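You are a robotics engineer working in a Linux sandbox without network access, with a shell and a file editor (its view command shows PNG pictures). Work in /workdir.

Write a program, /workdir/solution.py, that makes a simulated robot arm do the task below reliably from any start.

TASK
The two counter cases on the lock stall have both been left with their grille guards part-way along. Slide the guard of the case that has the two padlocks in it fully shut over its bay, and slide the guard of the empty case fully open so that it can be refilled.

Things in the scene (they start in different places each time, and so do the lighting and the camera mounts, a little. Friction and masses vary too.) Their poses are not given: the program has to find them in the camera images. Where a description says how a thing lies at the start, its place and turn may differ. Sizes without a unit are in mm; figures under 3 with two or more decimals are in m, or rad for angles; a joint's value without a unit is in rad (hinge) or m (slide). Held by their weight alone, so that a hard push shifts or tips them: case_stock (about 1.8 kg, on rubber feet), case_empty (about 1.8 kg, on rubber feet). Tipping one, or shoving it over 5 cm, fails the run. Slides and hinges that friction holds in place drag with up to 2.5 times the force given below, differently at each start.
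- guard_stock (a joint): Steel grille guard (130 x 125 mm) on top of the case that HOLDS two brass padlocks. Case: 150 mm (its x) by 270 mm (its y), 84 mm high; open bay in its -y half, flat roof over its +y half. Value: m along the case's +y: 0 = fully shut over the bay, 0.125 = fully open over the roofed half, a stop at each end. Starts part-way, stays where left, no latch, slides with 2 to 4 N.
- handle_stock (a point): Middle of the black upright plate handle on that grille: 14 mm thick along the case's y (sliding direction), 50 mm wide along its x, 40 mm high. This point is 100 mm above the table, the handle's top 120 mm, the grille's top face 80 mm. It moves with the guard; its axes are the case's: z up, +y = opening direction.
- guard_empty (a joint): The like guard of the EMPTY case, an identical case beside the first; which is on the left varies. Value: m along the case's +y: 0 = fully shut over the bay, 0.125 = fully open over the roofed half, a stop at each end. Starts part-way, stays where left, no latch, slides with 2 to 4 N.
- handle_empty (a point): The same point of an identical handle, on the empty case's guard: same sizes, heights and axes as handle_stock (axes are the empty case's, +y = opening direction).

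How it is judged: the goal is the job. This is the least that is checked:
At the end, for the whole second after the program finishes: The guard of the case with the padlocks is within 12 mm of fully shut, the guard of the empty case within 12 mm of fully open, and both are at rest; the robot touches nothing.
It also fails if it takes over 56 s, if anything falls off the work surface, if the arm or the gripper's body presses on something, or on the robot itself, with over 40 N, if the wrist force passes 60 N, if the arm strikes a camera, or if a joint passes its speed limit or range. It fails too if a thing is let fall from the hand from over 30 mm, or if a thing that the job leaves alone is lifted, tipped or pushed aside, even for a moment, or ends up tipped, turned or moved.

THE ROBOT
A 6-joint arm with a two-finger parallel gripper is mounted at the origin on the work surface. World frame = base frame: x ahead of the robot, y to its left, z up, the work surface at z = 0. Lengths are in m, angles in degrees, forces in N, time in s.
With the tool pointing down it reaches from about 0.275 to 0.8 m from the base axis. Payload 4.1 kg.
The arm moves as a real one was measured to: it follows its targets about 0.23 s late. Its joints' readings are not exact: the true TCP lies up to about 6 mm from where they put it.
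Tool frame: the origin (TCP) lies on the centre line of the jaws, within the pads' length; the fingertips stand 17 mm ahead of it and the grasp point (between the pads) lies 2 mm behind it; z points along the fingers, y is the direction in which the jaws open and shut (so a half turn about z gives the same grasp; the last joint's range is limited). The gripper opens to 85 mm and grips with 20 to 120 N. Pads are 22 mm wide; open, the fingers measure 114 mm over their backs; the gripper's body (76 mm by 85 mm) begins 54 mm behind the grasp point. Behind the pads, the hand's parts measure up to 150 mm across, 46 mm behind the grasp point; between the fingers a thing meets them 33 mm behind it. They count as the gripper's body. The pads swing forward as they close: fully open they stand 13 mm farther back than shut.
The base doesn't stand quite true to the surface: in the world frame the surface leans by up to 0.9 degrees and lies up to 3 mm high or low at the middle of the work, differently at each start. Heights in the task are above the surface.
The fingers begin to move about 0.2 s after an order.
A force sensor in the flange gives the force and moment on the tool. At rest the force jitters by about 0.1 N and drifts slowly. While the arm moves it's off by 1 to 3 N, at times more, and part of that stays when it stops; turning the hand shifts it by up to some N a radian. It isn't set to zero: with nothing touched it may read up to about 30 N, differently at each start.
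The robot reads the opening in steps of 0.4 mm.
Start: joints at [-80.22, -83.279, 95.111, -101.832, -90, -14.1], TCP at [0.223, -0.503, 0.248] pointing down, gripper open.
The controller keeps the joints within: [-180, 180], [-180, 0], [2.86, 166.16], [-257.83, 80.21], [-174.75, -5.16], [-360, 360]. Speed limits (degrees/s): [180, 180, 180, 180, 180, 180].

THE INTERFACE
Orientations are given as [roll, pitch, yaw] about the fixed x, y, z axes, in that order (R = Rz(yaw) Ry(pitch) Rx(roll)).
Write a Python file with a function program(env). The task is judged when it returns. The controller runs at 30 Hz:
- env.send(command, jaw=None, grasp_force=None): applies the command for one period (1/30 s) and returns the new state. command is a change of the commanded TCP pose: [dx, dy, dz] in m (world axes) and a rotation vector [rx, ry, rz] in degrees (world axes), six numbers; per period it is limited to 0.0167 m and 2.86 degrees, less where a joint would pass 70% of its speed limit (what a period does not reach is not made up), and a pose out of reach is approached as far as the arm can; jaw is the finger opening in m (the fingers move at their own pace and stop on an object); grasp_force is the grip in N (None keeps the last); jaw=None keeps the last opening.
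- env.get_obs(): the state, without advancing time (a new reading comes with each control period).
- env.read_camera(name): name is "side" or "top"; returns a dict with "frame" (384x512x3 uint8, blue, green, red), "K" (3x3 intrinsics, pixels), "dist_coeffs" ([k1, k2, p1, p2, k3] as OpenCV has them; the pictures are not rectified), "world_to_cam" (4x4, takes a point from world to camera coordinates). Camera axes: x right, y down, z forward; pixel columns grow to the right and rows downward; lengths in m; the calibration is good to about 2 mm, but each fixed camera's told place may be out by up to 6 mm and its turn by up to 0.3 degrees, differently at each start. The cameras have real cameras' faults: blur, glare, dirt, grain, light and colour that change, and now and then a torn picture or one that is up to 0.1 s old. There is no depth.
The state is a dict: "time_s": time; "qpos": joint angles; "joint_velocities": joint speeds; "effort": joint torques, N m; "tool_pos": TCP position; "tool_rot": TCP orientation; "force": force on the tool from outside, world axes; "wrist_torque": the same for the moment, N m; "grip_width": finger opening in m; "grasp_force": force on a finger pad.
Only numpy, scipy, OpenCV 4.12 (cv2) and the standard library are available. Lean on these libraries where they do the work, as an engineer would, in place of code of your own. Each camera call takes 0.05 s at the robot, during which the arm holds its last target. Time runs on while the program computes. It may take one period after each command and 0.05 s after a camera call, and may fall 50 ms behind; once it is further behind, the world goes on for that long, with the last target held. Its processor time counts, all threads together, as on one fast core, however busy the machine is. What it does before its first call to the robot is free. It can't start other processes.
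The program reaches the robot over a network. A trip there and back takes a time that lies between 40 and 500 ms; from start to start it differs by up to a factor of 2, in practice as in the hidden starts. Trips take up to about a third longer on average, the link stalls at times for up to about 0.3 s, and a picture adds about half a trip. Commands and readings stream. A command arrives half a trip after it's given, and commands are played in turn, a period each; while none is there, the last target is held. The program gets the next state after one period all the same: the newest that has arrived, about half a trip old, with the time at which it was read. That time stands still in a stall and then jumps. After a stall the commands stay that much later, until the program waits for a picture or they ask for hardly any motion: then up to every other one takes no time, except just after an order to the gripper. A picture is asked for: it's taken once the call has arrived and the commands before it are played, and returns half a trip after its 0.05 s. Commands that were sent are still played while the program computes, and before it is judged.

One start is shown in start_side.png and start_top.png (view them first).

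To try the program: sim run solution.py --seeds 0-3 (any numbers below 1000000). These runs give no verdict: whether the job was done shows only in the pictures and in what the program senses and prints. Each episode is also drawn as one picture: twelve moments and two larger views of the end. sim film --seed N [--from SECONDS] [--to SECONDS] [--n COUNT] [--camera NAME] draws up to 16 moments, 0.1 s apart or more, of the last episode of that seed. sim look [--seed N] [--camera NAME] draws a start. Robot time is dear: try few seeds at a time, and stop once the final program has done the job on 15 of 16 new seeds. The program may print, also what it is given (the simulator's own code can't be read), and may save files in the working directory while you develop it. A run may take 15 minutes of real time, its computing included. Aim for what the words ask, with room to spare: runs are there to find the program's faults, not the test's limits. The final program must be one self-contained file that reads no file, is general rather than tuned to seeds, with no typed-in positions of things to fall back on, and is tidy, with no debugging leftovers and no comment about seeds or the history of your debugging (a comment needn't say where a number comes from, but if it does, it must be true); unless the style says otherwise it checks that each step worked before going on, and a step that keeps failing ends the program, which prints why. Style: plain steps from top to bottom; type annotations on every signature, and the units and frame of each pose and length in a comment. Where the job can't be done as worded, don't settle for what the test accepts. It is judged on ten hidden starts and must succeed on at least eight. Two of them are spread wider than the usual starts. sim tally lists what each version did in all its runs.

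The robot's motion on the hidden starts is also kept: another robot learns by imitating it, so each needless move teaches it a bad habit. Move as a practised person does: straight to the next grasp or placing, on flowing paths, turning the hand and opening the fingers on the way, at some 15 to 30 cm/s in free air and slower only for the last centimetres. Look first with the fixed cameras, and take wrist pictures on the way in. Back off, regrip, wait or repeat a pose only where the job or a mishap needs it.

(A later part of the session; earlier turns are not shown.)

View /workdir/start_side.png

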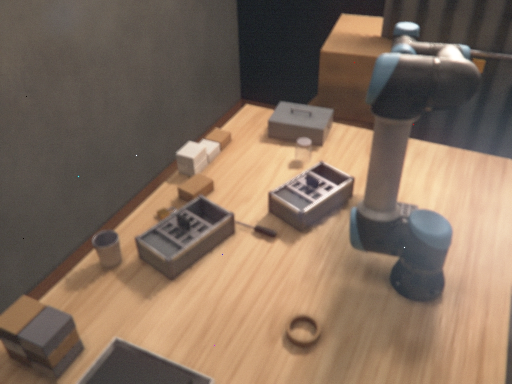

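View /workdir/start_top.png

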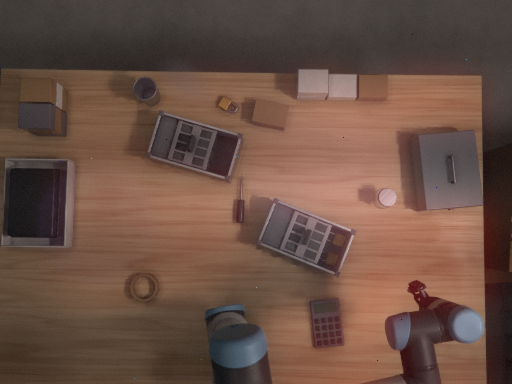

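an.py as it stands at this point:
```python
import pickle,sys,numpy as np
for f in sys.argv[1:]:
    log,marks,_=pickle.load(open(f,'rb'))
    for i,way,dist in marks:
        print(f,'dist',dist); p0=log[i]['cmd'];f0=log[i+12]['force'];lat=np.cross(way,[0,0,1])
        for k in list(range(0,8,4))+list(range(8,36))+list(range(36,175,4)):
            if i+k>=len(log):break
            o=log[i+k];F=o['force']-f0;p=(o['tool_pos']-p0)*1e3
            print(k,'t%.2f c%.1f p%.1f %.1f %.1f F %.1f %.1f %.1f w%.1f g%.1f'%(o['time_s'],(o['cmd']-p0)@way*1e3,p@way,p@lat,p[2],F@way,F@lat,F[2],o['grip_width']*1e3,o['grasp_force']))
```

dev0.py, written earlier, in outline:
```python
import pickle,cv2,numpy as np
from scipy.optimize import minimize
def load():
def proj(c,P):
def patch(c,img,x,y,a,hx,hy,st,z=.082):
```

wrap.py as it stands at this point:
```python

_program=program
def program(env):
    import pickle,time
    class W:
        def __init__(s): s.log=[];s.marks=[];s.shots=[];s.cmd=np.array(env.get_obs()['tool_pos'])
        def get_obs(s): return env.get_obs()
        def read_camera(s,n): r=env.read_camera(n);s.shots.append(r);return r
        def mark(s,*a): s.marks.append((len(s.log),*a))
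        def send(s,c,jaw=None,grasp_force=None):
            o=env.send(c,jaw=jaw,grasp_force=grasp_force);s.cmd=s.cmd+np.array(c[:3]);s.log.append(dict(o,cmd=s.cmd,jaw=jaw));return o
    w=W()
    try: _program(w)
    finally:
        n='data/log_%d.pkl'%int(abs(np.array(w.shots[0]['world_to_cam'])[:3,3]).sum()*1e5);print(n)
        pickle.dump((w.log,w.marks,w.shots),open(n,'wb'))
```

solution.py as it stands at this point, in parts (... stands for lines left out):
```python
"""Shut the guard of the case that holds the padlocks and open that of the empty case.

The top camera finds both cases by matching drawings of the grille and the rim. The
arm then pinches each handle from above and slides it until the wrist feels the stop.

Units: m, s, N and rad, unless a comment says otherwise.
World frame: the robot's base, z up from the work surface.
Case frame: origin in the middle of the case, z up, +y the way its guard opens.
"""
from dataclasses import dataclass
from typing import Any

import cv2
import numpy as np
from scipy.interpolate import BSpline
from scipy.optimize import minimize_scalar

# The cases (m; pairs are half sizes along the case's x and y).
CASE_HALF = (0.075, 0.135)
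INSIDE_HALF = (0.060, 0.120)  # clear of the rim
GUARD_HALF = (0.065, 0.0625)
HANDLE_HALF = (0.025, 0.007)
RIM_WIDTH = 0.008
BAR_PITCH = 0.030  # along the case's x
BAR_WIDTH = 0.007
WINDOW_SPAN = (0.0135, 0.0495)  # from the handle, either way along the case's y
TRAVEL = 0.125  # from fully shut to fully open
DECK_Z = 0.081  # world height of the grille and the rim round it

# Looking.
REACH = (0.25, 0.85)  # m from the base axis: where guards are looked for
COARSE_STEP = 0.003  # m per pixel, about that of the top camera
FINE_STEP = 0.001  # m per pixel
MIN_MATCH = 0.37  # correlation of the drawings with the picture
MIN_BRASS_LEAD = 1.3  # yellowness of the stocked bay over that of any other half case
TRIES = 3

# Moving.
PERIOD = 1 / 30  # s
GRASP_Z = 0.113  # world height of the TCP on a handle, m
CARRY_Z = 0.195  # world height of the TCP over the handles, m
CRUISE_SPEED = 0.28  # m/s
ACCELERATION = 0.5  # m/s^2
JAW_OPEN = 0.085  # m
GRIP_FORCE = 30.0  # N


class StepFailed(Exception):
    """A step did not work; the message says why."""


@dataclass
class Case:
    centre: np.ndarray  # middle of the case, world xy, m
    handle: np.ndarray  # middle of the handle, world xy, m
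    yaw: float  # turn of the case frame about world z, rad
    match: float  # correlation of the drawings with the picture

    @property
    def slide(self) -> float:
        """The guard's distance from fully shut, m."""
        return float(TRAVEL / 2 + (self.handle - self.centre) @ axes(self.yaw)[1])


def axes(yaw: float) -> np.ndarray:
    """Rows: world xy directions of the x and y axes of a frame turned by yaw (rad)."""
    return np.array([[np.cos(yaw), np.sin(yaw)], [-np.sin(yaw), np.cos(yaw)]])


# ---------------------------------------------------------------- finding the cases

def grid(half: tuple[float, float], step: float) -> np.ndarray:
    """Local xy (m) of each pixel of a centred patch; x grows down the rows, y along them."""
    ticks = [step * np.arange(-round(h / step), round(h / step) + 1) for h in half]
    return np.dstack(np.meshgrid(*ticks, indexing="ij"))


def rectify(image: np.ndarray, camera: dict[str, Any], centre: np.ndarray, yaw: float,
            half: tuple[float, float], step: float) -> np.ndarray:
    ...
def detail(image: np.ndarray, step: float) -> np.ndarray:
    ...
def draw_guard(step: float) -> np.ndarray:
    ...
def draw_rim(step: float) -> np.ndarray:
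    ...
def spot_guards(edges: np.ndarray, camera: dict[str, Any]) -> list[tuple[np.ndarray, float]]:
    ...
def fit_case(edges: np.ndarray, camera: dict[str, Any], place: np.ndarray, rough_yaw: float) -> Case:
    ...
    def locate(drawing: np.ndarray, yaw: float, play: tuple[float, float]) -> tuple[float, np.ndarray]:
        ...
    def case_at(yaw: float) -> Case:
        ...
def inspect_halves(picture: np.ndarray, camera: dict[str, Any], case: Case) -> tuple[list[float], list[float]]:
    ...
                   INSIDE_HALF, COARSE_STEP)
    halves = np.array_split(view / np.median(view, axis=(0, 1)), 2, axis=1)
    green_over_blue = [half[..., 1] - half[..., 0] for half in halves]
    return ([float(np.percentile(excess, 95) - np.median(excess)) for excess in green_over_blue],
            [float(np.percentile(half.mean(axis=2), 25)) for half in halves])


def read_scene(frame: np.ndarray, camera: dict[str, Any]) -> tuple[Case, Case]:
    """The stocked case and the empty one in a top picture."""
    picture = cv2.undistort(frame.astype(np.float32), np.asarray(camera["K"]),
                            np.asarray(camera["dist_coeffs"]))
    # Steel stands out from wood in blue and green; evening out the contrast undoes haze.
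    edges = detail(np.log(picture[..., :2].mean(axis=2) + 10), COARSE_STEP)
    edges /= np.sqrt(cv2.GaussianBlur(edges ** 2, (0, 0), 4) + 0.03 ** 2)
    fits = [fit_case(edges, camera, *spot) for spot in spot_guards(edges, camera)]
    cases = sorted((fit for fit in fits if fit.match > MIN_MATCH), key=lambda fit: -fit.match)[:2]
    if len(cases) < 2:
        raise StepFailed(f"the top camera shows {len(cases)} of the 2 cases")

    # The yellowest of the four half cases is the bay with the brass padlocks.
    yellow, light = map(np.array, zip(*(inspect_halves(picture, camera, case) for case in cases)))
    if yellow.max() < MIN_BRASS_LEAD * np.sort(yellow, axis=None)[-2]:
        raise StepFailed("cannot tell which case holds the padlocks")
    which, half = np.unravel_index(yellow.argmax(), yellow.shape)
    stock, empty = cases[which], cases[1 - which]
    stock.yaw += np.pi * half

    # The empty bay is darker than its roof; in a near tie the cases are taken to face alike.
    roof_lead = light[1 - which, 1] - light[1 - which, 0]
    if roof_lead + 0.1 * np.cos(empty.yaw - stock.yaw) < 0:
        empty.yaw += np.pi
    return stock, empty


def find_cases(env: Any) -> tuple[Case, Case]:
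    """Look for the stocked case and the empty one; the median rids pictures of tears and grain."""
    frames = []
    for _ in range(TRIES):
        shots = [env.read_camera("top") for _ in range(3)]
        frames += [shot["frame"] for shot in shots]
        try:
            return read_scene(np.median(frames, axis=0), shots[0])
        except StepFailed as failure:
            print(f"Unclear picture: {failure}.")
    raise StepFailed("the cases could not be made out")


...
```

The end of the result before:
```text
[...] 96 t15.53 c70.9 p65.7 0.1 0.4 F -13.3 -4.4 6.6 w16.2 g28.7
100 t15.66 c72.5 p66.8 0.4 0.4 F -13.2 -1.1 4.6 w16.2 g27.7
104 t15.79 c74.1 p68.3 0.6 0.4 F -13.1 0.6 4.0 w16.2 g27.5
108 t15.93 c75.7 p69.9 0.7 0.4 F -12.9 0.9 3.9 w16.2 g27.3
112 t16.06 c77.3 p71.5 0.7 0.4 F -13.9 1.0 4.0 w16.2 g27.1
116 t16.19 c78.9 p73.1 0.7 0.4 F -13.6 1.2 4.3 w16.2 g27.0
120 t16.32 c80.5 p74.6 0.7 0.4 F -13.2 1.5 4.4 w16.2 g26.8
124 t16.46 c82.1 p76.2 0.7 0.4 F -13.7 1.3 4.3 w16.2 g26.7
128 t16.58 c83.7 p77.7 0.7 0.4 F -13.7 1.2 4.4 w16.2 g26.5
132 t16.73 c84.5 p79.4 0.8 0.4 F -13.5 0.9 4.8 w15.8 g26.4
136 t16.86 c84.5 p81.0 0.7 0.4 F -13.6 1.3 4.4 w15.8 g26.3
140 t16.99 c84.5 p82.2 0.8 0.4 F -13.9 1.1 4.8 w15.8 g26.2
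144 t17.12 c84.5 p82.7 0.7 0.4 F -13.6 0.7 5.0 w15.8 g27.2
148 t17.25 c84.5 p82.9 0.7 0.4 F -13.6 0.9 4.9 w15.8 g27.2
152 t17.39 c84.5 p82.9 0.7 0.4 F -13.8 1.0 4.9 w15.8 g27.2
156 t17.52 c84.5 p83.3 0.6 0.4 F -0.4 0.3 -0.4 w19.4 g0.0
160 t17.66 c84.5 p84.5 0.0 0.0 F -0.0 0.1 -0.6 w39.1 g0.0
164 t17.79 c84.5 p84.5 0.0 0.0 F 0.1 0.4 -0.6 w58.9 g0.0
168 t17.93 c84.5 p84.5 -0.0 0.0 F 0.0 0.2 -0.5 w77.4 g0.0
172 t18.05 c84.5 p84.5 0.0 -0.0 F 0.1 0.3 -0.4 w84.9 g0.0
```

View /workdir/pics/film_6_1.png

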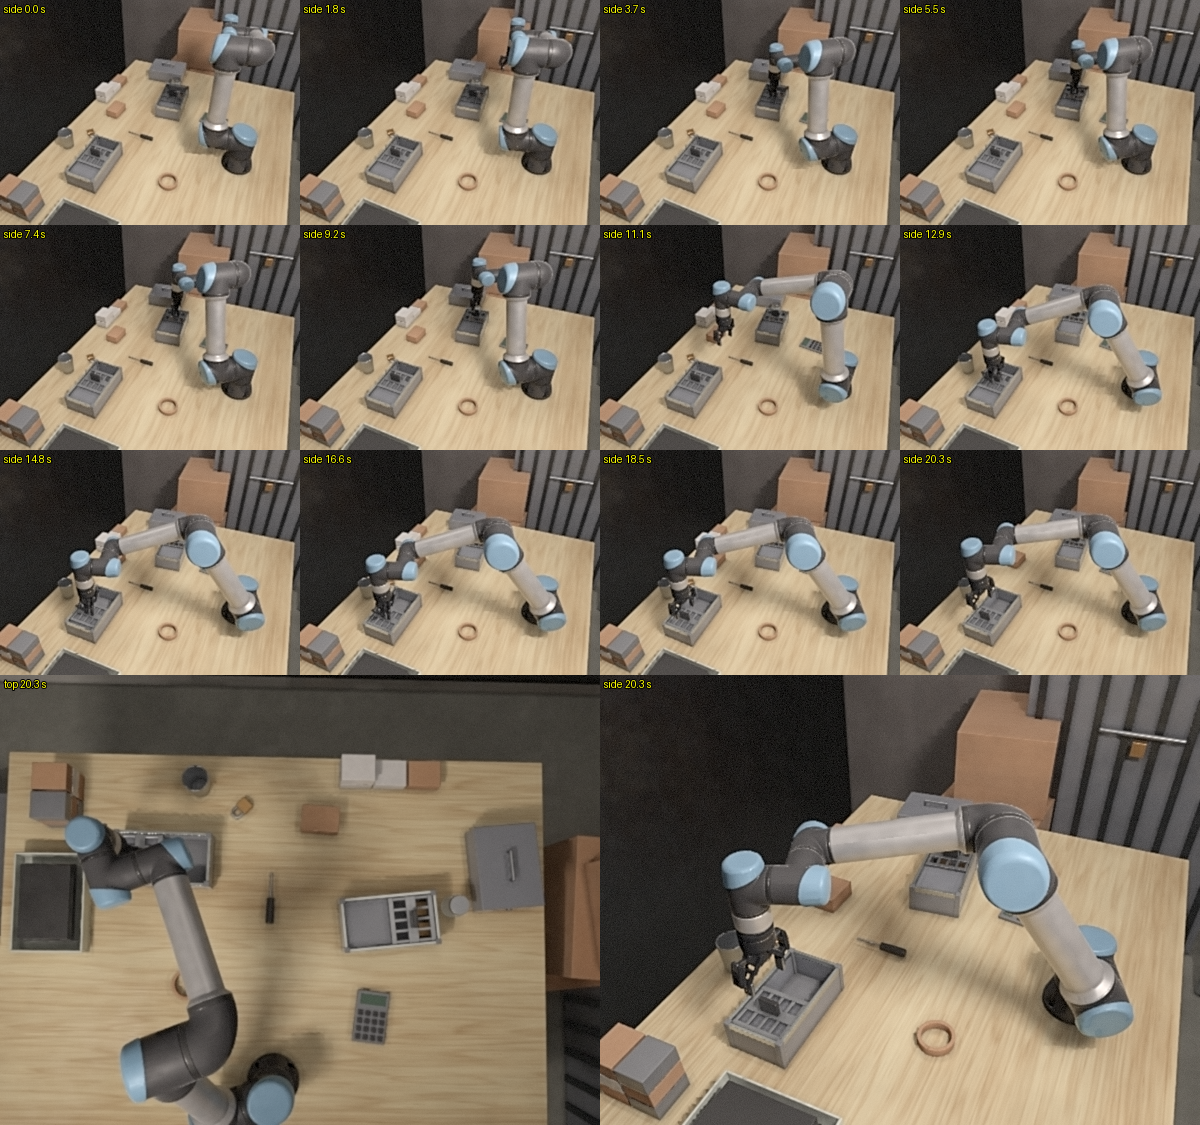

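```bash
cd /workdir; cat > build.py <<'E'
s=open('head.py').read()
def rep(a,b):
    global s
    assert s.count(a)==1,a
    s=s.replace(a,b)
rep('''arm then pinches each handle from above and slides it until the wrist feels the stop.
''','''fingers then close loosely round each handle and slide it until the wrist feels the stop.
They do not pinch it: on a leaning surface a firm grip would lift the case off its feet.
''')
rep(s[s.index("TRIES = 3\n"):s.index("\n\nclass StepFailed")],'''
# Moving.
PERIOD = 1 / 30  # s
HANDLE_Z = 0.115  # world height of the TCP with the fingers round a handle, m
CARRY_Z = 0.195  # world height of the TCP clear of the handles, m
CORNER = 0.1  # m of level flight that blend into a rise or a descent
CRUISE_SPEED = 0.28  # m/s
SLIDE_SPEED = 0.15  # m/s
CREEP_SPEED = 0.007  # m/s, while feeling for a stop
SPEED_UP = 0.5  # m/s^2
SLOW_DOWN = 0.3  # m/s^2
TURN_RATE = 1.35  # rad/s, just under the controller's limit
JAW_OPEN = 0.085  # m
JAW_LOOSE = 0.018  # m, a little more than the handle's thickness
DOWNHILL = 0.05  # m of descent per m slid, so that the pad's friction holds the case down

# Checking.
TOUCH_FORCE = 1.2  # N: a closing finger has met the handle
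STOP_FORCE = 3.0  # N over the guard's drag: it has met its stop
BLOCKED_FORCE = 25.0  # N: something is in the way
STOP_WINDOW = 0.008  # m either side of the expected place in which the stop must be felt
END_TOLERANCE = 0.005  # m from its end at which the camera counts a guard as done
TRIES = 3
''')
rep('''def read_scene(frame: np.ndarray, camera: dict[str, Any]) -> tuple[Case, Case]:
    """The stocked case and the empty one in a top picture."""
    picture = cv2.undistort(frame.astype(np.float32), np.asarray(camera["K"]),
                            np.asarray(camera["dist_coeffs"]))
''','''def measure_cases(picture: np.ndarray, camera: dict[str, Any]) -> list[Case]:
    """Both cases in an undistorted top picture, each up to a half turn."""
''')
rep('''of the 2 cases")

''','''of the 2 cases")
    return cases


def tell_apart(picture: np.ndarray, camera: dict[str, Any], cases: list[Case]) -> dict[str, Case]:
    """Name the cases by their contents and settle which way each one opens."""
''')
s=s[:s.index("    return stock, empty")]+'''    return {"stocked": stock, "empty": empty}


def recognise(known: Case, cases: list[Case]) -> Case:
    """The one among newly measured cases that was seen before, facing as it did then."""
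    case = min(cases, key=lambda other: np.linalg.norm(other.centre - known.centre))
    if np.linalg.norm(case.centre - known.centre) > CASE_HALF[0]:
        raise StepFailed("a case is no longer where it was")
    case.yaw = nearest_half_turn(case.yaw, known.yaw)
    return case


def find_cases(env: Any, known: dict[str, Case]) -> dict[str, Case]:
    """Both cases by name, from the top camera; known holds the previous look, if any."""
    frames = []
    for _ in range(TRIES):
        shots = [env.read_camera("top") for _ in range(3)]
        frames += [shot["frame"] for shot in shots]
        camera = shots[0]
        # The median rids the picture of tears and some grain.
        picture = cv2.undistort(np.median(frames, axis=0).astype(np.float32),
                                np.asarray(camera["K"]), np.asarray(camera["dist_coeffs"]))
        try:
            cases = measure_cases(picture, camera)
            if known:
                return {name: recognise(case, cases) for name, case in known.items()}
            return tell_apart(picture, camera, cases)
        except StepFailed as failure:
            print(f"Unclear picture: {failure}.")
    raise StepFailed("the cases could not be made out")


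# ---------------------------------------------------------------- moving the arm

class Arm:
    """Streams poses of the downward-pointing tool and keeps the newest reading."""

    def __init__(self, env: Any) -> None:
        self.env = env
        self.state = env.get_obs()
        self.adopt_reading()

    def adopt_reading(self) -> None:
        """At rest and touching nothing: take the pose as the target and the force as zero."""
        self.target = self.position  # commanded TCP, world, m
        self.yaw = float(np.radians(self.state["tool_rot"][2]))  # commanded, about world z, rad
        self.zero_force()

    def zero_force(self) -> None:
        """Count forces from the present reading."""
        self.force_zero = np.array(self.state["force"])  # world axes, N

    @property
    def position(self) -> np.ndarray:
        """Measured TCP, world, m."""
        return np.array(self.state["tool_pos"])

    @property
    def force(self) -> np.ndarray:
        """Force on the tool from outside, world axes, N."""
        return self.state["force"] - self.force_zero

    def step(self, target: np.ndarray, yaw: float, jaw: float | None = None) -> None:
        """Command one period: TCP (world, m), yaw (rad about world z) and opening (m)."""
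        self.state = self.env.send([*(target - self.target), 0, 0, np.degrees(yaw - self.yaw)], jaw=jaw)
        self.target, self.yaw = target, yaw

    def hold(self, seconds: float, jaw: float | None = None) -> Iterator[None]:
        """Order an opening (m), if given, and keep the target; yields after each period."""
        for tick in range(round(seconds / PERIOD)):
            self.step(self.target, self.yaw, jaw if tick == 0 else None)
            yield

    def follow(self, path: np.ndarray, yaw: float, speed: float, end_speed: float = 0.0) -> np.ndarray:
        """Run along a dense path (world, m) at speed (m/s), turning to yaw (rad) on the way.

        Returns the force felt in each period (world axes, N).
        """
        along = np.r_[0, np.cumsum(np.linalg.norm(np.diff(path, axis=0), axis=1))]  # m
        middles = (along[1:] + along[:-1]) / 2  # m
        ramps = np.minimum(2 * SPEED_UP * middles, end_speed ** 2 + 2 * SLOW_DOWN * (along[-1] - middles))
        times = np.r_[0, np.cumsum(np.diff(along) / np.minimum(speed, np.sqrt(ramps)))]  # s
        # The eased turn peaks at 1.5 times its mean rate; a long one slows the whole move.
        duration = max(times[-1], 1.5 * abs(yaw - self.yaw) / TURN_RATE)  # s
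        shares = np.linspace(0, 1, int(np.ceil(duration / PERIOD)) + 1)[1:]
        targets = make_interp_spline(times / times[-1], path, k=1)(shares)  # world, m
        yaws = self.yaw + (yaw - self.yaw) * shares ** 2 * (3 - 2 * shares)  # rad
        forces = []
        for target, turned in zip(targets, yaws):
            if target[2] <= self.target[2] and np.linalg.norm(self.force) > BLOCKED_FORCE:
                raise StepFailed("the hand ran into something")
            self.step(target, turned)
            forces.append(self.force)
        return np.array(forces)

    def fly_to(self, goal: np.ndarray, yaw: float) -> None:
        """Arch over the handles to goal (world, m) and yaw (rad) in one sweep."""
        leave, arrive = (np.r_[end[:2], max(end[2], CARRY_Z)] for end in (self.target, goal))  # world, m
        blend = (arrive - leave) * CORNER / max(np.linalg.norm(arrive - leave), 2 * CORNER)  # m
        corners = np.array([self.target, leave, leave + blend, arrive - blend, arrive, goal])
        curve = BSpline([0, 0, 0, 1, 2, 3, 4, 4, 4], corners, 2)
        self.follow(curve(np.linspace(0, 4, 800)), yaw, CRUISE_SPEED)


# ---------------------------------------------------------------- the job

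def close_round_handle(arm: Arm, way: np.ndarray) -> float:
    """Close the fingers loosely; return how far (m) along way (world unit vector) the handle stood.

    The opening at which a finger first meets the handle shows how far camera and arm disagree.
    """
    offset = None
    last_width = JAW_OPEN  # m
    for _ in arm.hold(3.0, JAW_LOOSE):
        width = arm.state["grip_width"]  # m
        if width > JAW_OPEN - 0.015:
            if arm.force[2] > BLOCKED_FORCE:
                raise StepFailed("a finger came down on something")
            free_force = arm.force
        elif offset is None and abs((arm.force - free_force) @ way) > TOUCH_FORCE:
            pass
'''
s=s[:s.index("    offset = None\n")]+'''    widths, forces = [arm.state["grip_width"]], [arm.force]  # m; world axes, N
    for _ in arm.hold(3.0, JAW_LOOSE):
        widths.append(arm.state["grip_width"])
        forces.append(arm.force)
        if arm.force[2] > BLOCKED_FORCE:
            raise StepFailed("a finger came down on something")
        if widths[-1] < JAW_LOOSE + 0.002:
            break
    else:
        raise StepFailed("the fingers did not close round the handle")
    if np.linalg.norm(arm.position - arm.target) > STOP_WINDOW:
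        raise StepFailed("the hand did not reach the handle")

    # Early in the closing the arm has come to rest and the fingers are still free.
    widths, forces = np.array(widths), np.array(forces)
    free = np.flatnonzero(widths > JAW_OPEN - 0.025)[-5:]
    bias = np.median(forces[free], axis=0)  # world axes, N
    arm.force_zero += bias
    nudges = (forces - bias) @ way  # N
    for tick in range(free[-1] + 1, len(widths)):
        if np.all(np.abs(nudges[tick:tick + 2]) > TOUCH_FORCE):
            return float(np.sign(nudges[tick]) * (widths[tick - 1:tick + 1].mean() / 2 - HANDLE_HALF[1]))
    return 0.0


def push_to_stop(arm: Arm, way: np.ndarray, distance: float) -> float:
    """Push along way (world unit vector) to a stop expected after distance (m).

    Returns how far past the expected place the stop was felt, m.
    """
    start = arm.target  # world, m
    heading = way - [0, 0, DOWNHILL]  # world, m per m slid
    path = np.linspace(start, start + heading * max(distance - 0.001, 0.001), 200)
    drag = np.median(-arm.follow(path, arm.yaw, SLIDE_SPEED, CREEP_SPEED)[-9:] @ way)  # N
    while True:
        past = float((arm.position - start) @ way - distance)  # m
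        push = -arm.force @ way  # N
        if past > -STOP_WINDOW and push > drag + STOP_FORCE:
            return past
        if push > BLOCKED_FORCE:
            raise StepFailed(f"the guard jammed {-past * 1000:.0f} mm short of its end")
        if (arm.target - start) @ way > distance + STOP_WINDOW:
            raise StepFailed("no stop was felt at the end of the guard's travel")
        arm.step(arm.target + heading * CREEP_SPEED * PERIOD, arm.yaw)


def let_go(arm: Arm) -> None:
    """Stop pushing and open the fingers; return as soon as they are off the handle."""
    arm.step(arm.target + np.clip(arm.position - arm.target, -0.002, 0.002), arm.yaw, JAW_OPEN)
    if not any(arm.state["grip_width"] > JAW_LOOSE + 0.004 for _ in arm.hold(2.0)):
        raise StepFailed("the fingers did not open")


def slide_guard(arm: Arm, name: str, case: Case) -> None:
    """Take the named case's guard to its end stop and let go of it."""
    to_go = GOALS[name] - case.slide  # m along the case's y
    way = np.r_[np.sign(to_go) * axes(case.yaw)[1], 0]  # world unit vector
    slack = JAW_LOOSE / 2 - HANDLE_HALF[1]  # m between a pad and the centred handle
    try:
        arm.fly_to(np.r_[case.handle, HANDLE_Z], nearest_half_turn(case.yaw, arm.yaw))
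        offset = close_round_handle(arm, way)
        past = push_to_stop(arm, way, abs(to_go) + offset + slack)
    finally:
        let_go(arm)
    print(f"The {name} case's guard went {to_go * 1000:+.0f} mm; "
          f"its stop was felt {past * 1000:+.1f} mm from where it was expected.")


def lift_clear(arm: Arm) -> None:
    """Rise straight up until the fingers are over the handles."""
    arm.follow(np.linspace(arm.target, np.r_[arm.target[:2], CARRY_Z], 200), arm.yaw, CRUISE_SPEED)
    if not any(arm.position[2] > CARRY_Z - 0.01 for _ in arm.hold(2.0)):
        raise StepFailed("the hand did not rise clear of the handle")


def set_guards(env: Any) -> None:
    """Look, then slide both guards, the nearer first; after a mishap stand back and look again."""
    arm = Arm(env)
    aside, aside_yaw = arm.target, arm.yaw  # out of the camera's way: world, m and rad
    cases = find_cases(env, {})
    to_do = list(GOALS)
    for _ in range(TRIES):
        try:
            for name in sorted(to_do, key=lambda name: np.linalg.norm(cases[name].handle - aside[:2])):
                slide_guard(arm, name, cases[name])
            lift_clear(arm)
            return
        except StepFailed as failure:
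            print(f"Mishap: {failure}.")
        arm.fly_to(aside, aside_yaw)
        for _ in arm.hold(0.8):
            pass
        arm.adopt_reading()
        cases = find_cases(env, cases)
        to_do = [name for name, goal in GOALS.items() if abs(cases[name].slide - goal) > END_TOLERANCE]
        if not to_do:
            return
    raise StepFailed(f"after {TRIES} tries a guard is still not at its end ({', '.join(to_do)})")


def program(env: Any) -> None:
    """Do the job, or say why it could not be done."""
    try:
        set_guards(env)
        print("Done: the stocked case is shut and the empty one is open.")
    except StepFailed as failure:
        print(f"Gave up: {failure}.")
'''
rep('''        self.zero_force()

    def zero_force(self) -> None:
        """Count forces from the present reading."""
''','')
rep("from dataclasses","from collections.abc import Iterator\nfrom dataclasses")
rep("import BSpline","import BSpline, make_interp_spline")
rep("DECK_Z = 0.081",'GOALS = {"stocked": 0.0, "empty": TRAVEL}  # where each guard must end, from fully shut\nDECK_Z = 0.081')
rep('''

# ---------------------------------------------------------------- finding''','''

def nearest_half_turn(yaw: float, near: float) -> float:
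    """Yaw plus the whole number of half turns that brings it closest to near (both rad)."""
    return yaw + np.pi * round((near - yaw) / np.pi)


# ---------------------------------------------------------------- finding''')
open('solution.py','w').write(s)
E
python3 build.py
cat > wrap.py <<'E'

_program=program
def program(env):
    import pickle
    class W:
        def __init__(s): s.log=[];s.marks=[];s.shots=[];s.cmd=np.array(env.get_obs()['tool_pos'])
        def get_obs(s): return env.get_obs()
        def read_camera(s,n): r=env.read_camera(n);s.shots.append(r);return r
        def send(s,c,jaw=None,grasp_force=None):
            o=env.send(c,jaw=jaw,grasp_force=grasp_force);s.cmd=s.cmd+np.array(c[:3]);s.log.append(dict(o,cmd=s.cmd,jaw=jaw));return o
    w=W(); G=globals(); c0=close_round_handle; f0=find_cases; seen=[]; arms=[]; home=Arm(env)
    def c1(arm,way):
        w.marks.append((len(w.log),way,0)); arms.append(arm); r=c0(arm,way)
        print(' offset %.1f yawerr %.2f'%(r*1e3,(np.degrees(arm.yaw)-arm.state['tool_rot'][2]+180)%360-180)); return r
    def f1(e,k): r=f0(e,k); seen.append(r); return r
    G['close_round_handle']=c1;G['find_cases']=f1
    _program(w)
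    print(' t',env.get_obs()['time_s'])
    a=arms[0];a.fly_to(home.target+[0,0,.001],home.yaw);list(a.hold(.4))
    for n,c in f0(w,seen[0]).items(): print(' AUDIT',n,'slide %.1f shift %.1f turn %.2f match %.2f'%(c.slide*1e3,np.linalg.norm(c.centre-seen[0][n].centre)*1e3,np.degrees(c.yaw-seen[0][n].yaw),c.match))
    n='data/log_%d.pkl'%int(abs(np.array(w.shots[0]['world_to_cam'])[:3,3]).sum()*1e5);print(n)
    pickle.dump((w.log,w.marks,w.shots),open(n,'wb'))
E
cat solution.py wrap.py > probe.py; sim run probe.py --seeds 0-3
```

```text
seed 0: ran (17.91 s, 0.56 s of it while the program computed)
  peaks (forces smoothed over 0.04 s; joint_speed as a share of its limit): {'wrist_N': 16.04, 'joint_speed': 0.21}
  printed:
     offset 0.0 yawerr 0.01
    The empty case's guard went +68 mm; its stop was felt +1.3 mm from where it was expected.
     offset 0.0 yawerr -0.00
    The stocked case's guard went -66 mm; its stop was felt +1.3 mm from where it was expected.
    Done: the stocked case is shut and the empty one is open.
     t 12.4
     AUDIT stocked slide -0.5 shift 0.6 turn -0.24 match 0.67
     AUDIT empty slide 123.5 shift 1.0 turn -0.02 match 0.62
    data/log_216108.pkl
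seed 1: ran (19.84 s, 0.6 s of it while the program computed)
  peaks (forces smoothed over 0.04 s; joint_speed as a share of its limit): {'wrist_N': 29.3, 'joint_speed': 0.22}
  printed:
     offset 10.5 yawerr 0.03
    The stocked case's guard went -61 mm; its stop was felt -0.2 mm from where it was expected.
     offset -5.5 yawerr 0.02
    The empty case's guard went +73 mm; its stop was felt -1.5 mm from where it was expected.
    Done: the stocked case is shut and the empty one is open.
     t 12.8583
     AUDIT stocked slide 1.5 shift 0.5 turn 0.11 match 0.67
     AUDIT empty slide 122.5 shift 1.0 turn -0.03 match 0.56
    data/log_215661.pkl
seed 2: ran (18.4 s, 0.53 s of it while the program computed)
  peaks (forces smoothed over 0.04 s; joint_speed as a share of its limit): {'wrist_N': 11.38, 'joint_speed': 0.2}
  printed:
     offset -3.1 yawerr 0.01
    The empty case's guard went +64 mm; its stop was felt +0.2 mm from where it was expected.
     offset 2.8 yawerr 0.01
    The stocked case's guard went -72 mm; its stop was felt +2.2 mm from where it was expected.
    Done: the stocked case is shut and the empty one is open.
     t 12.325
     AUDIT stocked slide -1.5 shift 1.1 turn 0.01 match 0.63
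     AUDIT empty slide 124.5 shift 1.0 turn -0.08 match 0.52
    data/log_210097.pkl
seed 3: ran (19.22 s, 0.53 s of it while the program computed)
  peaks (forces smoothed over 0.04 s; joint_speed as a share of its limit): {'wrist_N': 19.78, 'joint_speed': 0.23}
  printed:
     offset -3.9 yawerr 0.00
    The stocked case's guard went -72 mm; its stop was felt -0.2 mm from where it was expected.
     offset 4.6 yawerr -0.00
    The empty case's guard went +53 mm; its stop was felt +0.7 mm from where it was expected.
    Done: the stocked case is shut and the empty one is open.
     t 12.6167
     AUDIT stocked slide 0.5 shift 0.1 turn 0.03 match 0.62
     AUDIT empty slide 123.5 shift 1.1 turn -0.07 match 0.61
    data/log_216387.pkl
seed 0 drawn, picture: /workdir/pics/film_10_0.png
seed 1 drawn, picture: /workdir/pics/film_10_1.png
seed 2 drawn, picture: /workdir/pics/film_10_2.png
seed 3 drawn, picture: /workdir/pics/film_10_3.png
4 run
```

```bash
cd /workdir; cat > an.py <<'E'
import pickle,sys,numpy as np
for f in sys.argv[1:]:
    log,marks,_=pickle.load(open(f,'rb'))
    for i,way,dist in marks[:1]:
        print(f); p0=log[i]['cmd'];f0=log[i+12]['force'];lat=np.cross(way,[0,0,1])
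        for k in range(18,112,2):
            o=log[i+k];F=o['force']-f0;p=(o['tool_pos']-p0)*1e3
            print(k,'t%.2f c%.1f p%.1f %.1f %.1f F %.1f %.1f %.1f w%.1f g%.1f'%(o['time_s'],(o['cmd']-p0)@way*1e3,p@way,p@lat,p[2],F@way,F@lat,F[2],o['grip_width']*1e3,o['grasp_force']))
E
python3 an.py data/log_215661.pkl data/log_210097.pkl data/log_216387.pkl; sim tally
```

```text
data/log_215661.pkl
18 t3.58 c0.0 p0.0 0.0 0.2 F -0.5 -0.4 -0.2 w43.8 g0.0
20 t3.66 c0.0 p0.2 -0.0 0.2 F 4.2 0.6 4.1 w32.4 g1.6
22 t3.73 c0.0 p0.7 -0.1 0.6 F 4.3 0.1 4.6 w21.7 g2.4
24 t3.79 c0.5 p0.7 -0.1 0.6 F 3.6 -0.0 3.8 w18.2 g2.2
26 t3.85 c3.0 p0.7 -0.1 0.6 F 3.4 0.0 3.9 w18.2 g2.2
28 t3.92 c7.7 p0.7 -0.1 0.6 F 3.7 0.1 4.1 w18.2 g2.1
30 t3.99 c14.4 p0.8 -0.1 0.6 F 2.7 0.3 3.4 w18.2 g1.8
32 t4.06 c23.4 p1.0 -0.0 0.4 F -0.8 -0.5 0.1 w18.2 g0.1
34 t4.12 c33.1 p2.2 -0.0 -0.0 F -0.7 -0.1 -0.3 w18.2 g0.0
36 t4.18 c42.6 p4.7 -0.0 -0.2 F -0.7 -0.2 0.0 w18.2 g0.0
38 t4.26 c50.8 p9.5 -0.1 -0.4 F -5.2 1.8 5.1 w18.2 g2.5
40 t4.33 c57.7 p15.9 -0.2 -0.6 F -5.9 1.7 5.0 w18.2 g2.5
42 t4.39 c63.3 p23.5 -0.3 -0.9 F -5.4 1.2 6.1 w18.2 g2.5
44 t4.46 c67.7 p31.7 -0.3 -1.3 F -5.3 0.7 5.6 w18.2 g2.5
46 t4.52 c70.8 p38.8 -0.4 -1.6 F -5.3 -0.3 5.4 w18.2 g2.5
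48 t4.59 c72.5 p47.1 -0.4 -2.0 F -4.6 0.1 5.5 w18.2 g2.4
50 t4.66 c73.2 p53.6 -0.4 -2.4 F -4.5 -0.7 4.7 w18.2 g2.4
52 t4.72 c73.7 p59.2 -0.3 -2.7 F -4.7 -0.5 5.2 w18.2 g2.4
54 t4.79 c74.1 p63.7 -0.3 -2.8 F -4.7 -0.3 5.2 w18.2 g2.3
56 t4.85 c74.6 p66.8 -0.3 -3.1 F -4.5 -1.0 5.2 w18.2 g2.3
58 t4.92 c75.1 p69.3 -0.3 -3.2 F -4.7 -0.3 4.5 w18.2 g2.3
60 t4.99 c75.5 p71.1 -0.2 -3.3 F -4.3 -0.3 5.0 w18.2 g2.3
62 t5.06 c76.0 p72.3 -0.2 -3.4 F -5.0 -0.2 5.0 w18.2 g2.3
64 t5.12 c76.5 p73.2 -0.2 -3.4 F -4.9 -0.6 5.7 w18.2 g2.3
66 t5.19 c76.9 p73.8 -0.2 -3.4 F -10.5 0.7 9.4 w18.2 g5.0
68 t5.26 c74.9 p73.9 -0.3 -3.5 F -16.5 2.4 12.6 w18.2 g7.8
70 t5.32 c74.9 p74.1 -0.3 -3.5 F -20.7 3.8 15.6 w18.2 g10.1
72 t5.39 c74.9 p74.2 -0.4 -3.5 F -25.3 5.2 17.9 w18.2 g12.4
74 t5.46 c74.9 p74.1 -0.4 -3.5 F -22.7 4.7 15.2 w18.2 g11.1
76 t5.53 c74.9 p74.0 -0.4 -3.4 F -19.9 3.7 12.8 w18.2 g9.8
78 t5.59 c74.9 p75.1 -0.3 -3.3 F -0.3 -0.2 0.1 w26.5 g0.0
80 t5.66 c74.9 p75.1 -0.2 -3.4 F -0.6 0.2 0.2 w36.3 g0.0
82 t5.72 c74.9 p75.1 -0.1 -3.4 F -0.5 0.2 0.2 w46.2 g0.0
84 t5.79 c74.7 p75.0 -0.1 -3.4 F -0.4 0.1 0.0 w56.1 g0.0
86 t5.86 c74.2 p74.9 -0.1 -3.2 F -0.3 0.0 -0.3 w66.0 g0.0
88 t5.92 c73.0 p74.9 -0.1 -2.3 F -0.9 0.3 -0.8 w75.1 g0.0
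90 t5.98 c70.6 p74.9 -0.1 -0.5 F 0.1 1.1 -0.8 w82.6 g0.0
92 t6.06 c65.9 p74.7 -0.1 3.7 F 0.2 -0.7 -0.4 w84.9 g0.0
94 t6.12 c56.9 p74.4 -0.3 9.4 F -0.5 -0.3 -1.1 w84.9 g0.0
96 t6.19 c42.2 p73.7 -0.6 17.1 F -0.9 -0.2 -1.0 w84.9 g0.0
98 t6.26 c24.9 p72.2 -1.2 26.7 F -0.5 -0.2 -0.2 w84.9 g0.0
100 t6.33 c7.3 p69.2 -2.4 38.0 F 0.8 0.7 -1.4 w84.9 g0.0
102 t6.39 c-10.3 p63.5 -4.6 50.1 F 0.0 0.6 0.2 w84.9 g0.0
104 t6.46 c-27.8 p54.3 -8.0 60.7 F 1.2 -0.0 -0.2 w84.9 g0.0
106 t6.53 c-45.4 p41.9 -12.5 68.3 F 1.1 -0.3 0.6 w84.9 g0.0
108 t6.59 c-63.0 p27.5 -17.6 73.2 F 0.7 0.3 0.2 w84.9 g0.0
110 t6.66 c-80.6 p11.7 -23.3 76.2 F 1.1 0.6 -0.1 w84.9 g0.0
data/log_210097.pkl
18 t3.76 c0.0 p-0.0 -0.0 0.2 F -0.1 -0.3 0.3 w37.5 g0.0
20 t3.83 c0.0 p-0.0 -0.0 0.1 F -0.0 -0.2 0.5 w26.9 g0.0
22 t3.89 c0.0 p-0.2 0.0 0.1 F -4.8 -1.4 2.3 w18.6 g2.1
24 t3.96 c1.4 p-0.4 0.0 0.1 F -3.4 -1.2 1.8 w18.2 g1.7
26 t4.03 c5.0 p-0.4 0.0 0.1 F -3.4 -1.2 1.8 w18.2 g1.6
28 t4.09 c10.6 p-0.3 0.0 0.1 F -4.1 -1.2 2.3 w18.2 g2.0
30 t4.16 c18.3 p0.1 0.0 0.1 F -4.7 -2.3 2.9 w18.2 g2.0
32 t4.22 c27.8 p1.6 0.1 0.1 F -4.4 -2.7 3.6 w18.2 g2.1
34 t4.29 c36.6 p4.5 0.1 -0.0 F -4.4 -1.8 3.0 w18.2 g2.1
36 t4.35 c44.1 p8.4 0.2 -0.2 F -5.0 -1.7 3.1 w18.2 g2.2
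38 t4.42 c50.3 p15.3 0.3 -0.4 F -5.4 -1.7 3.3 w18.2 g2.2
40 t4.49 c55.2 p22.5 0.4 -0.8 F -4.3 -1.9 3.7 w18.2 g2.2
42 t4.56 c58.9 p30.0 0.4 -1.2 F -3.8 -0.2 3.1 w18.2 g2.2
44 t4.62 c61.3 p37.2 0.4 -1.5 F -5.0 -0.2 3.7 w18.2 g2.2
46 t4.69 c62.4 p43.6 0.4 -1.8 F -4.5 0.1 4.1 w18.2 g2.1
48 t4.75 c62.9 p48.4 0.4 -2.1 F -3.8 -0.0 3.1 w18.2 g2.1
50 t4.83 c63.4 p53.5 0.4 -2.4 F -3.3 -0.3 2.7 w18.2 g2.1
52 t4.89 c63.8 p56.7 0.3 -2.5 F -4.2 0.6 3.1 w18.2 g2.0
54 t4.96 c64.3 p59.0 0.3 -2.6 F -4.4 -0.2 2.6 w18.2 g2.0
56 t5.03 c64.8 p60.6 0.3 -2.7 F -3.9 0.1 2.5 w18.2 g2.0
58 t5.09 c65.2 p61.7 0.3 -2.7 F -4.0 0.3 2.5 w18.2 g2.0
60 t5.16 c65.7 p62.5 0.3 -2.8 F -4.4 -0.0 3.1 w18.2 g2.0
62 t5.22 c66.2 p63.2 0.3 -2.8 F -4.3 -0.2 3.2 w18.2 g2.0
64 t5.29 c66.6 p63.7 0.3 -2.8 F -7.6 -0.9 3.9 w18.2 g3.7
66 t5.35 c64.1 p63.8 0.3 -2.8 F -10.9 -1.6 4.8 w18.2 g5.3
68 t5.42 c64.1 p64.2 0.3 -2.9 F -9.9 -1.4 4.8 w18.2 g4.9
70 t5.49 c64.1 p64.4 0.3 -2.8 F -8.9 -0.4 3.5 w18.2 g4.4
72 t5.56 c64.1 p64.3 0.3 -2.8 F -6.4 0.7 1.8 w18.2 g3.1
74 t5.62 c64.1 p64.5 0.1 -2.9 F -0.1 -0.5 -0.1 w22.9 g0.0
76 t5.69 c64.1 p64.5 -0.0 -2.9 F -0.0 -0.4 0.0 w32.4 g0.0
78 t5.76 c64.2 p64.4 -0.0 -2.9 F -0.1 -0.2 0.2 w42.7 g0.0
80 t5.83 c64.4 p64.2 -0.1 -2.8 F -0.3 -0.2 0.1 w52.5 g0.0
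82 t5.89 c64.9 p64.2 -0.1 -2.2 F -0.3 -0.1 -0.2 w62.4 g0.0
84 t5.96 c65.9 p64.2 -0.1 -0.5 F 0.0 -0.9 -1.0 w71.5 g0.0
86 t6.03 c68.1 p64.3 -0.2 2.6 F 0.4 -0.4 -0.7 w80.6 g0.0
88 t6.09 c72.4 p64.5 -0.3 7.5 F -0.4 -0.7 -1.0 w84.9 g0.0
90 t6.16 c80.6 p65.0 -0.5 14.3 F 0.3 -0.4 -1.0 w84.9 g0.0
92 t6.22 c94.1 p66.1 -1.0 23.1 F -0.2 -0.3 -1.1 w84.9 g0.0
94 t6.29 c110.1 p68.4 -2.1 33.7 F -0.4 0.6 -1.0 w84.9 g0.0
96 t6.36 c126.4 p72.7 -4.2 45.5 F -0.4 -1.1 -0.8 w84.9 g0.0
98 t6.42 c142.6 p79.0 -7.3 55.5 F -1.1 -0.0 -0.2 w84.9 g0.0
100 t6.49 c158.9 p90.6 -13.3 65.7 F -0.4 0.6 0.9 w84.9 g0.0
102 t6.56 c175.2 p103.3 -20.1 71.5 F -0.0 1.2 -0.5 w84.9 g0.0
104 t6.62 c191.5 p117.5 -27.7 75.0 F -1.4 0.0 0.0 w84.9 g0.0
106 t6.69 c207.7 p132.5 -35.7 77.2 F 0.1 -0.2 -1.5 w84.9 g0.0
108 t6.76 c224.0 p148.1 -44.1 78.4 F 1.0 0.8 -0.3 w84.9 g0.0
110 t6.83 c240.3 p164.0 -52.6 79.1 F 1.2 0.7 0.5 w84.9 g0.0
data/log_216387.pkl
18 t3.72 c0.0 p0.0 0.0 0.2 F 0.1 0.4 -0.1 w39.9 g0.0
20 t3.78 c0.0 p0.0 0.0 0.1 F 0.1 0.4 -0.0 w29.6 g0.0
22 t3.85 c0.0 p-0.1 -0.0 0.1 F -3.4 1.8 3.3 w19.4 g1.9
24 t3.92 c1.5 p-0.4 -0.0 0.1 F -4.2 1.7 2.8 w18.2 g2.0
26 t3.98 c5.1 p-0.4 -0.0 0.1 F -3.9 1.8 2.8 w18.2 g1.9
28 t4.05 c10.9 p-0.3 -0.0 0.1 F -4.3 1.9 3.2 w18.2 g2.1
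30 t4.12 c18.8 p-0.0 -0.0 0.1 F -4.8 2.0 3.7 w18.2 g2.3
32 t4.18 c28.5 p1.2 -0.0 0.1 F -5.5 1.8 3.3 w18.2 g2.3
34 t4.25 c38.0 p3.8 -0.1 -0.0 F -5.5 1.6 4.0 w18.2 g2.4
36 t4.32 c46.2 p8.0 -0.1 -0.2 F -5.7 1.4 4.0 w18.2 g2.4
38 t4.38 c53.2 p14.0 -0.2 -0.5 F -5.0 1.7 4.2 w18.2 g2.5
40 t4.45 c58.9 p21.4 -0.3 -0.8 F -5.3 1.7 5.0 w18.2 g2.5
42 t4.52 c63.3 p29.3 -0.4 -1.2 F -5.6 1.3 3.9 w18.2 g2.5
44 t4.58 c66.4 p37.2 -0.4 -1.6 F -5.2 0.5 4.9 w18.2 g2.4
46 t4.65 c68.2 p44.5 -0.4 -2.0 F -5.2 0.8 4.3 w18.2 g2.4
48 t4.72 c68.9 p50.9 -0.4 -2.3 F -5.5 0.5 4.0 w18.2 g2.4
50 t4.78 c69.3 p56.2 -0.4 -2.5 F -4.2 -0.1 4.1 w18.2 g2.3
52 t4.85 c69.8 p60.5 -0.3 -2.8 F -5.1 0.2 3.3 w18.2 g2.3
54 t4.92 c70.3 p63.5 -0.3 -2.9 F -4.6 -0.2 3.4 w18.2 g2.3
56 t4.98 c70.7 p65.6 -0.3 -3.1 F -4.7 0.1 3.2 w18.2 g2.3
58 t5.04 c71.2 p66.9 -0.3 -3.1 F -4.8 -0.7 3.5 w18.2 g2.3
60 t5.12 c71.7 p68.1 -0.3 -3.1 F -4.7 -1.0 3.9 w18.2 g2.3
62 t5.18 c72.1 p68.9 -0.3 -3.2 F -4.9 -0.5 3.4 w18.2 g2.2
64 t5.25 c72.6 p69.5 -0.3 -3.2 F -9.0 0.4 5.5 w18.2 g4.2
66 t5.32 c70.3 p69.6 -0.3 -3.2 F -12.9 1.3 7.8 w18.2 g6.2
68 t5.38 c70.3 p69.8 -0.3 -3.3 F -16.6 2.0 9.2 w18.2 g8.1
70 t5.44 c70.3 p69.8 -0.3 -3.2 F -18.2 2.8 10.0 w18.2 g8.9
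72 t5.52 c70.3 p69.6 -0.4 -3.2 F -15.6 3.4 7.8 w18.2 g7.4
74 t5.58 c70.3 p69.9 -0.4 -3.2 F -0.2 -0.2 -0.4 w20.5 g0.0
76 t5.65 c70.3 p70.6 -0.4 -3.2 F -0.5 -0.3 -0.5 w30.0 g0.0
78 t5.72 c70.3 p70.5 -0.5 -3.2 F -0.5 -0.1 -0.3 w39.9 g0.0
80 t5.78 c70.2 p70.5 -0.5 -3.2 F -0.4 -0.4 -0.4 w50.2 g0.0
82 t5.85 c69.9 p70.4 -0.4 -3.1 F -0.5 -0.2 -0.8 w59.6 g0.0
84 t5.92 c69.0 p70.3 -0.5 -2.2 F -0.3 0.6 -1.2 w69.5 g0.0
86 t5.98 c67.3 p70.3 -0.4 -0.2 F -0.5 0.3 -0.6 w78.2 g0.0
88 t6.05 c63.9 p70.2 -0.4 3.3 F 0.1 0.3 -0.4 w84.9 g0.0
90 t6.12 c57.2 p69.9 -0.4 8.8 F 0.3 -0.2 -0.9 w84.9 g0.0
92 t6.18 c45.0 p69.2 -0.3 16.1 F 0.6 -0.7 -1.0 w84.9 g0.0
94 t6.25 c28.1 p67.7 -0.0 25.5 F -0.1 0.5 -0.8 w84.9 g0.0
96 t6.31 c10.0 p65.3 0.4 35.1 F -0.0 1.1 -1.2 w84.9 g0.0
98 t6.38 c-8.1 p59.3 1.6 48.5 F 0.5 -0.4 -0.6 w84.9 g0.0
100 t6.45 c-26.2 p50.2 3.5 59.5 F 1.4 -0.6 0.3 w84.9 g0.0
102 t6.52 c-44.3 p37.8 6.3 67.5 F 1.4 0.7 -0.2 w84.9 g0.0
104 t6.58 c-62.3 p23.1 9.5 72.7 F 0.2 0.5 0.9 w84.9 g0.0
106 t6.64 c-80.4 p9.1 12.7 75.6 F -0.6 0.1 0.5 w84.9 g0.0
108 t6.72 c-98.5 p-10.0 17.0 77.7 F -0.1 0.3 -0.3 w84.9 g0.0
110 t6.78 c-116.6 p-27.4 21.0 78.8 F -0.5 -0.8 -1.0 w84.9 g0.0
version 1, capture.py: 4 runs, on seeds 0-3; peak wrist force 0 N, highest fall 0 mm, largest shift of a thing to be left alone 0 mm
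version 2, probe.py: 2 runs, on seeds 0-1; peak wrist force 36 N, highest fall 0 mm, largest shift of a thing to be left alone 10 mm
version 3, probe.py: 4 runs, on seeds 0-3; peak wrist force 29 N, highest fall 0 mm, largest shift of a thing to be left alone 1 mm
The program as it stands hasn't run.
```

```bash
cd /workdir; cat > edit.py <<'E'
s=open('solution.py').read()
def rep(a,b):
    global s
    assert s.count(a)==1,a
    s=s.replace(a,b)
rep(s[s.index("def close_round_handle"):s.index("def let_go")],'''def close_round_handle(arm: Arm, way: np.ndarray) -> np.ndarray:
    """Close the fingers loosely round the handle, which centres it between them.

    Returns the least and the most (m) that it stood ahead of the TCP along way (world unit
    vector), from the openings just before and after a finger met it.
    """
    widths, forces, touching = [JAW_OPEN], [arm.force @ way], [False]  # m; N along way
    for _ in arm.hold(3.0, JAW_LOOSE):
        widths.append(arm.state["grip_width"])
        forces.append(arm.force @ way)
        touching.append(arm.state["grasp_force"] > TOUCH_FORCE)
        if arm.force[2] > BLOCKED_FORCE:
            raise StepFailed("a finger came down on something")
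        if widths[-1] < JAW_LOOSE + 0.002:
            break
    else:
        raise StepFailed("the fingers did not close round the handle")
    if np.linalg.norm(arm.position - arm.target) > ARRIVAL_TOLERANCE:
        raise StepFailed("the hand did not reach the handle")

    gaps = np.minimum(np.array(widths) / 2 - HANDLE_HALF[1], MAX_AIM_ERROR)  # pad to centred handle, m
    if not any(touching):
        return np.array([-gaps[-1], gaps[-1]])
    met = touching.index(True)
    side = np.sign(np.median(forces[met:]) - np.median(forces[:met][-5:]))
    return np.sort(side * gaps[met - 1:met + 1])


def push_to_stop(arm: Arm, way: np.ndarray, nearest: float, farthest: float) -> float:
    """Push along way (world unit vector) to a stop expected from nearest to farthest (m) away.

    Returns the distance at which it was felt, m.
    """
    start = arm.target  # world, m
    heading = way - [0, 0, DOWNHILL]  # world, m per m slid
    path = np.linspace(start, start + heading * max(nearest, 0.001), 200)  # world, m
    drags = [USUAL_DRAG]  # N
    for _ in chain(arm.glide(path, arm.yaw, SLIDE_SPEED, CREEP_SPEED), arm.creep(heading, 8.0)):
        gone = float((arm.position - start) @ way)  # m
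        push = float(-arm.force @ way)  # N
        if gone < nearest - STOP_WINDOW:
            if push > BLOCKED_FORCE:
                raise StepFailed("the guard jammed short of its end")
            if gone > JAW_LOOSE / 2:  # the pad is surely on the handle by now
                drags.append(push)
        elif push > np.median(drags) + STOP_FORCE:
            return gone
        elif gone > farthest + STOP_WINDOW:
            break
    raise StepFailed("no stop was felt at the end of the guard's travel")


''')
rep('''        offset = close_round_handle(arm, way)
        past = push_to_stop(arm, way, abs(to_go) + offset + slack)
''','''        nearest, farthest = abs(to_go) + slack + close_round_handle(arm, way)  # m along way
        gone = push_to_stop(arm, way, nearest, farthest)  # m along way
''')
rep(s[s.index('''    print(f"The {name}'''):s.index("\n\ndef lift_clear")],'''    print(f"The {name} case's guard met its stop after {gone * 1000:.0f} mm "
          f"(expected: {nearest * 1000:.0f} to {farthest * 1000:.0f} mm).")
''')
rep(s[s.index("    def follow"):s.index("        along = np.r_")],'''    def creep(self, heading: np.ndarray, seconds: float) -> Iterator[None]:
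        """Edge along heading (world, about unit length); yields after each period."""
        for _ in range(round(seconds / PERIOD)):
            room = MAX_LEAD - (self.target - self.position) @ heading  # m
            self.step(self.target + heading * np.clip(room, 0, CREEP_SPEED * PERIOD), self.yaw)
            yield

    def glide(self, path: np.ndarray, yaw: float, speed: float, end_speed: float) -> Iterator[None]:
        """Run along a dense path (world, m) while turning to yaw (rad); yields after each period.

        Starts from rest, reaches at most speed and arrives at end_speed (both m/s).
        """
''')
rep(s[s.index("        forces = []\n"):s.index("    def fly_to")],'''        for target, turned in zip(targets, yaws):
            rising = target[2] > self.target[2] + 1e-6
            if not rising and np.linalg.norm(self.force) > BLOCKED_FORCE:
                raise StepFailed("the hand ran into something")
            self.step(target, turned)
            yield

    def follow(self, path: np.ndarray, yaw: float) -> None:
        """Run the whole of a dense path (world, m) through free air, turning to yaw (rad)."""
        for _ in self.glide(path, yaw, CRUISE_SPEED, 0.0):
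            pass

''')
rep("800)), yaw, CRUISE_SPEED)","800)), yaw)")
rep("200), arm.yaw, CRUISE_SPEED)","200), arm.yaw)")
rep("from typing","from itertools import chain\nfrom typing")
rep("CREEP_SPEED = 0.007  # m/s, while feeling for a stop\n","CREEP_SPEED = 0.007  # m/s, while feeling for a stop\nMAX_LEAD = 0.0035  # m that a creeping target may run ahead of the reading; bounds the push\n")
rep("TOUCH_FORCE = 1.2  # N: a closing finger has met the handle\n","ARRIVAL_TOLERANCE = 0.008  # m between the TCP's target and its reading\nMAX_AIM_ERROR = 0.022  # m by which camera and arm may disagree on a handle's place\nTOUCH_FORCE = 0.3  # N on a pad: a closing finger has met the handle\nUSUAL_DRAG = 5.0  # N, until the guard's own has been felt\n")
rep("STOP_WINDOW = 0.008  # m either side of the expected place","STOP_WINDOW = 0.005  # m either side of the expected stretch")
open('solution.py','w').write(s)
w=open('wrap.py').read()
w=w.replace("' offset %.1f yawerr %.2f'%(r*1e3,","' offset %s yawerr %.2f'%(np.round(r*1e3,1),")
open('wrap.py','w').write(w)
E
python3 edit.py
cat > ev3.py <<'E'
from dev0 import load
from solution import *
M=[]
for s,c in load():
    pic=cv2.undistort(c['frame'].astype(np.float32),np.asarray(c['K']),np.asarray(c['dist_coeffs']))
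    try: r=tell_apart(pic,c,measure_cases(pic,c))
    except StepFailed as e: print(s,e);continue
    for k in r.values():
        M.append(k.match)
        if np.cos(k.yaw)<.5 or not .03<k.slide<.095: print(s,k)
print(len(M),min(M))
E
python3 ev3.py
cat solution.py wrap.py > probe.py; for s in 204 239 144 127; do sim run probe.py --seeds $s; done
```

```text
288 0.43363355100154877
seed 204: ran (18.84 s, 0.55 s of it while the program computed)
  peaks (forces smoothed over 0.04 s; joint_speed as a share of its limit): {'wrist_N': 14.19, 'joint_speed': 0.23}
  printed:
     offset [-2.7  2.7] yawerr 0.01
    The empty case's guard met its stop after 62 mm (expected: 58 to 63 mm).
     offset [-2.5  2.5] yawerr -0.00
    The stocked case's guard met its stop after 52 mm (expected: 51 to 56 mm).
    Done: the stocked case is shut and the empty one is open.
     t 12.7167
     AUDIT stocked slide -1.5 shift 0.2 turn -0.05 match 0.67
     AUDIT empty slide 125.5 shift 0.2 turn -0.03 match 0.64
    data/log_216559.pkl
seed 204 drawn, picture: /workdir/pics/film_11_204.png
1 run
seed 239: ran (20.18 s, 0.51 s of it while the program computed)
  peaks (forces smoothed over 0.04 s; joint_speed as a share of its limit): {'wrist_N': 17.8, 'joint_speed': 0.28}
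  printed:
     offset [5.  7.8] yawerr -0.00
    The empty case's guard met its stop after 61 mm (expected: 62 to 64 mm).
     offset [-8.2 -4.8] yawerr -0.01
    The stocked case's guard met its stop after 69 mm (expected: 65 to 69 mm).
    Done: the stocked case is shut and the empty one is open.
     t 14.0167
     AUDIT stocked slide 0.5 shift 2.0 turn -0.02 match 0.62
     AUDIT empty slide 123.5 shift 0.6 turn 0.00 match 0.61
    data/log_215227.pkl
seed 239 drawn, picture: /workdir/pics/film_12_239.png
1 run
seed 144: ran (18.37 s, 0.53 s of it while the program computed)
  peaks (forces smoothed over 0.04 s; joint_speed as a share of its limit): {'wrist_N': 22.4, 'joint_speed': 0.22}
  printed:
     offset [3.9 6.4] yawerr 0.01
    The stocked case's guard met its stop after 56 mm (expected: 55 to 58 mm).
     offset [-6.2 -3.5] yawerr 0.01
    The empty case's guard met its stop after 50 mm (expected: 50 to 53 mm).
    Done: the stocked case is shut and the empty one is open.
     t 12.0417
     AUDIT stocked slide 1.5 shift 1.1 turn -0.04 match 0.68
     AUDIT empty slide 124.5 shift 0.1 turn -0.07 match 0.62
    data/log_216328.pkl
seed 144 drawn, picture: /workdir/pics/film_13_144.png
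1 run
seed 127: ran (19.32 s, 0.52 s of it while the program computed)
  peaks (forces smoothed over 0.04 s; joint_speed as a share of its limit): {'wrist_N': 20.46, 'joint_speed': 0.25}
  printed:
     offset [-5.8 -3.1] yawerr 0.02
    The empty case's guard met its stop after 64 mm (expected: 62 to 64 mm).
     offset [-2.9  2.9] yawerr 0.01
    The stocked case's guard met its stop after 64 mm (expected: 61 to 66 mm).
    Done: the stocked case is shut and the empty one is open.
     t 13.2417
     AUDIT stocked slide -0.5 shift 0.1 turn -0.08 match 0.60
     AUDIT empty slide 124.5 shift 1.1 turn 0.08 match 0.63
    data/log_213184.pkl
seed 127 drawn, picture: /workdir/pics/film_14_127.png
1 run
```

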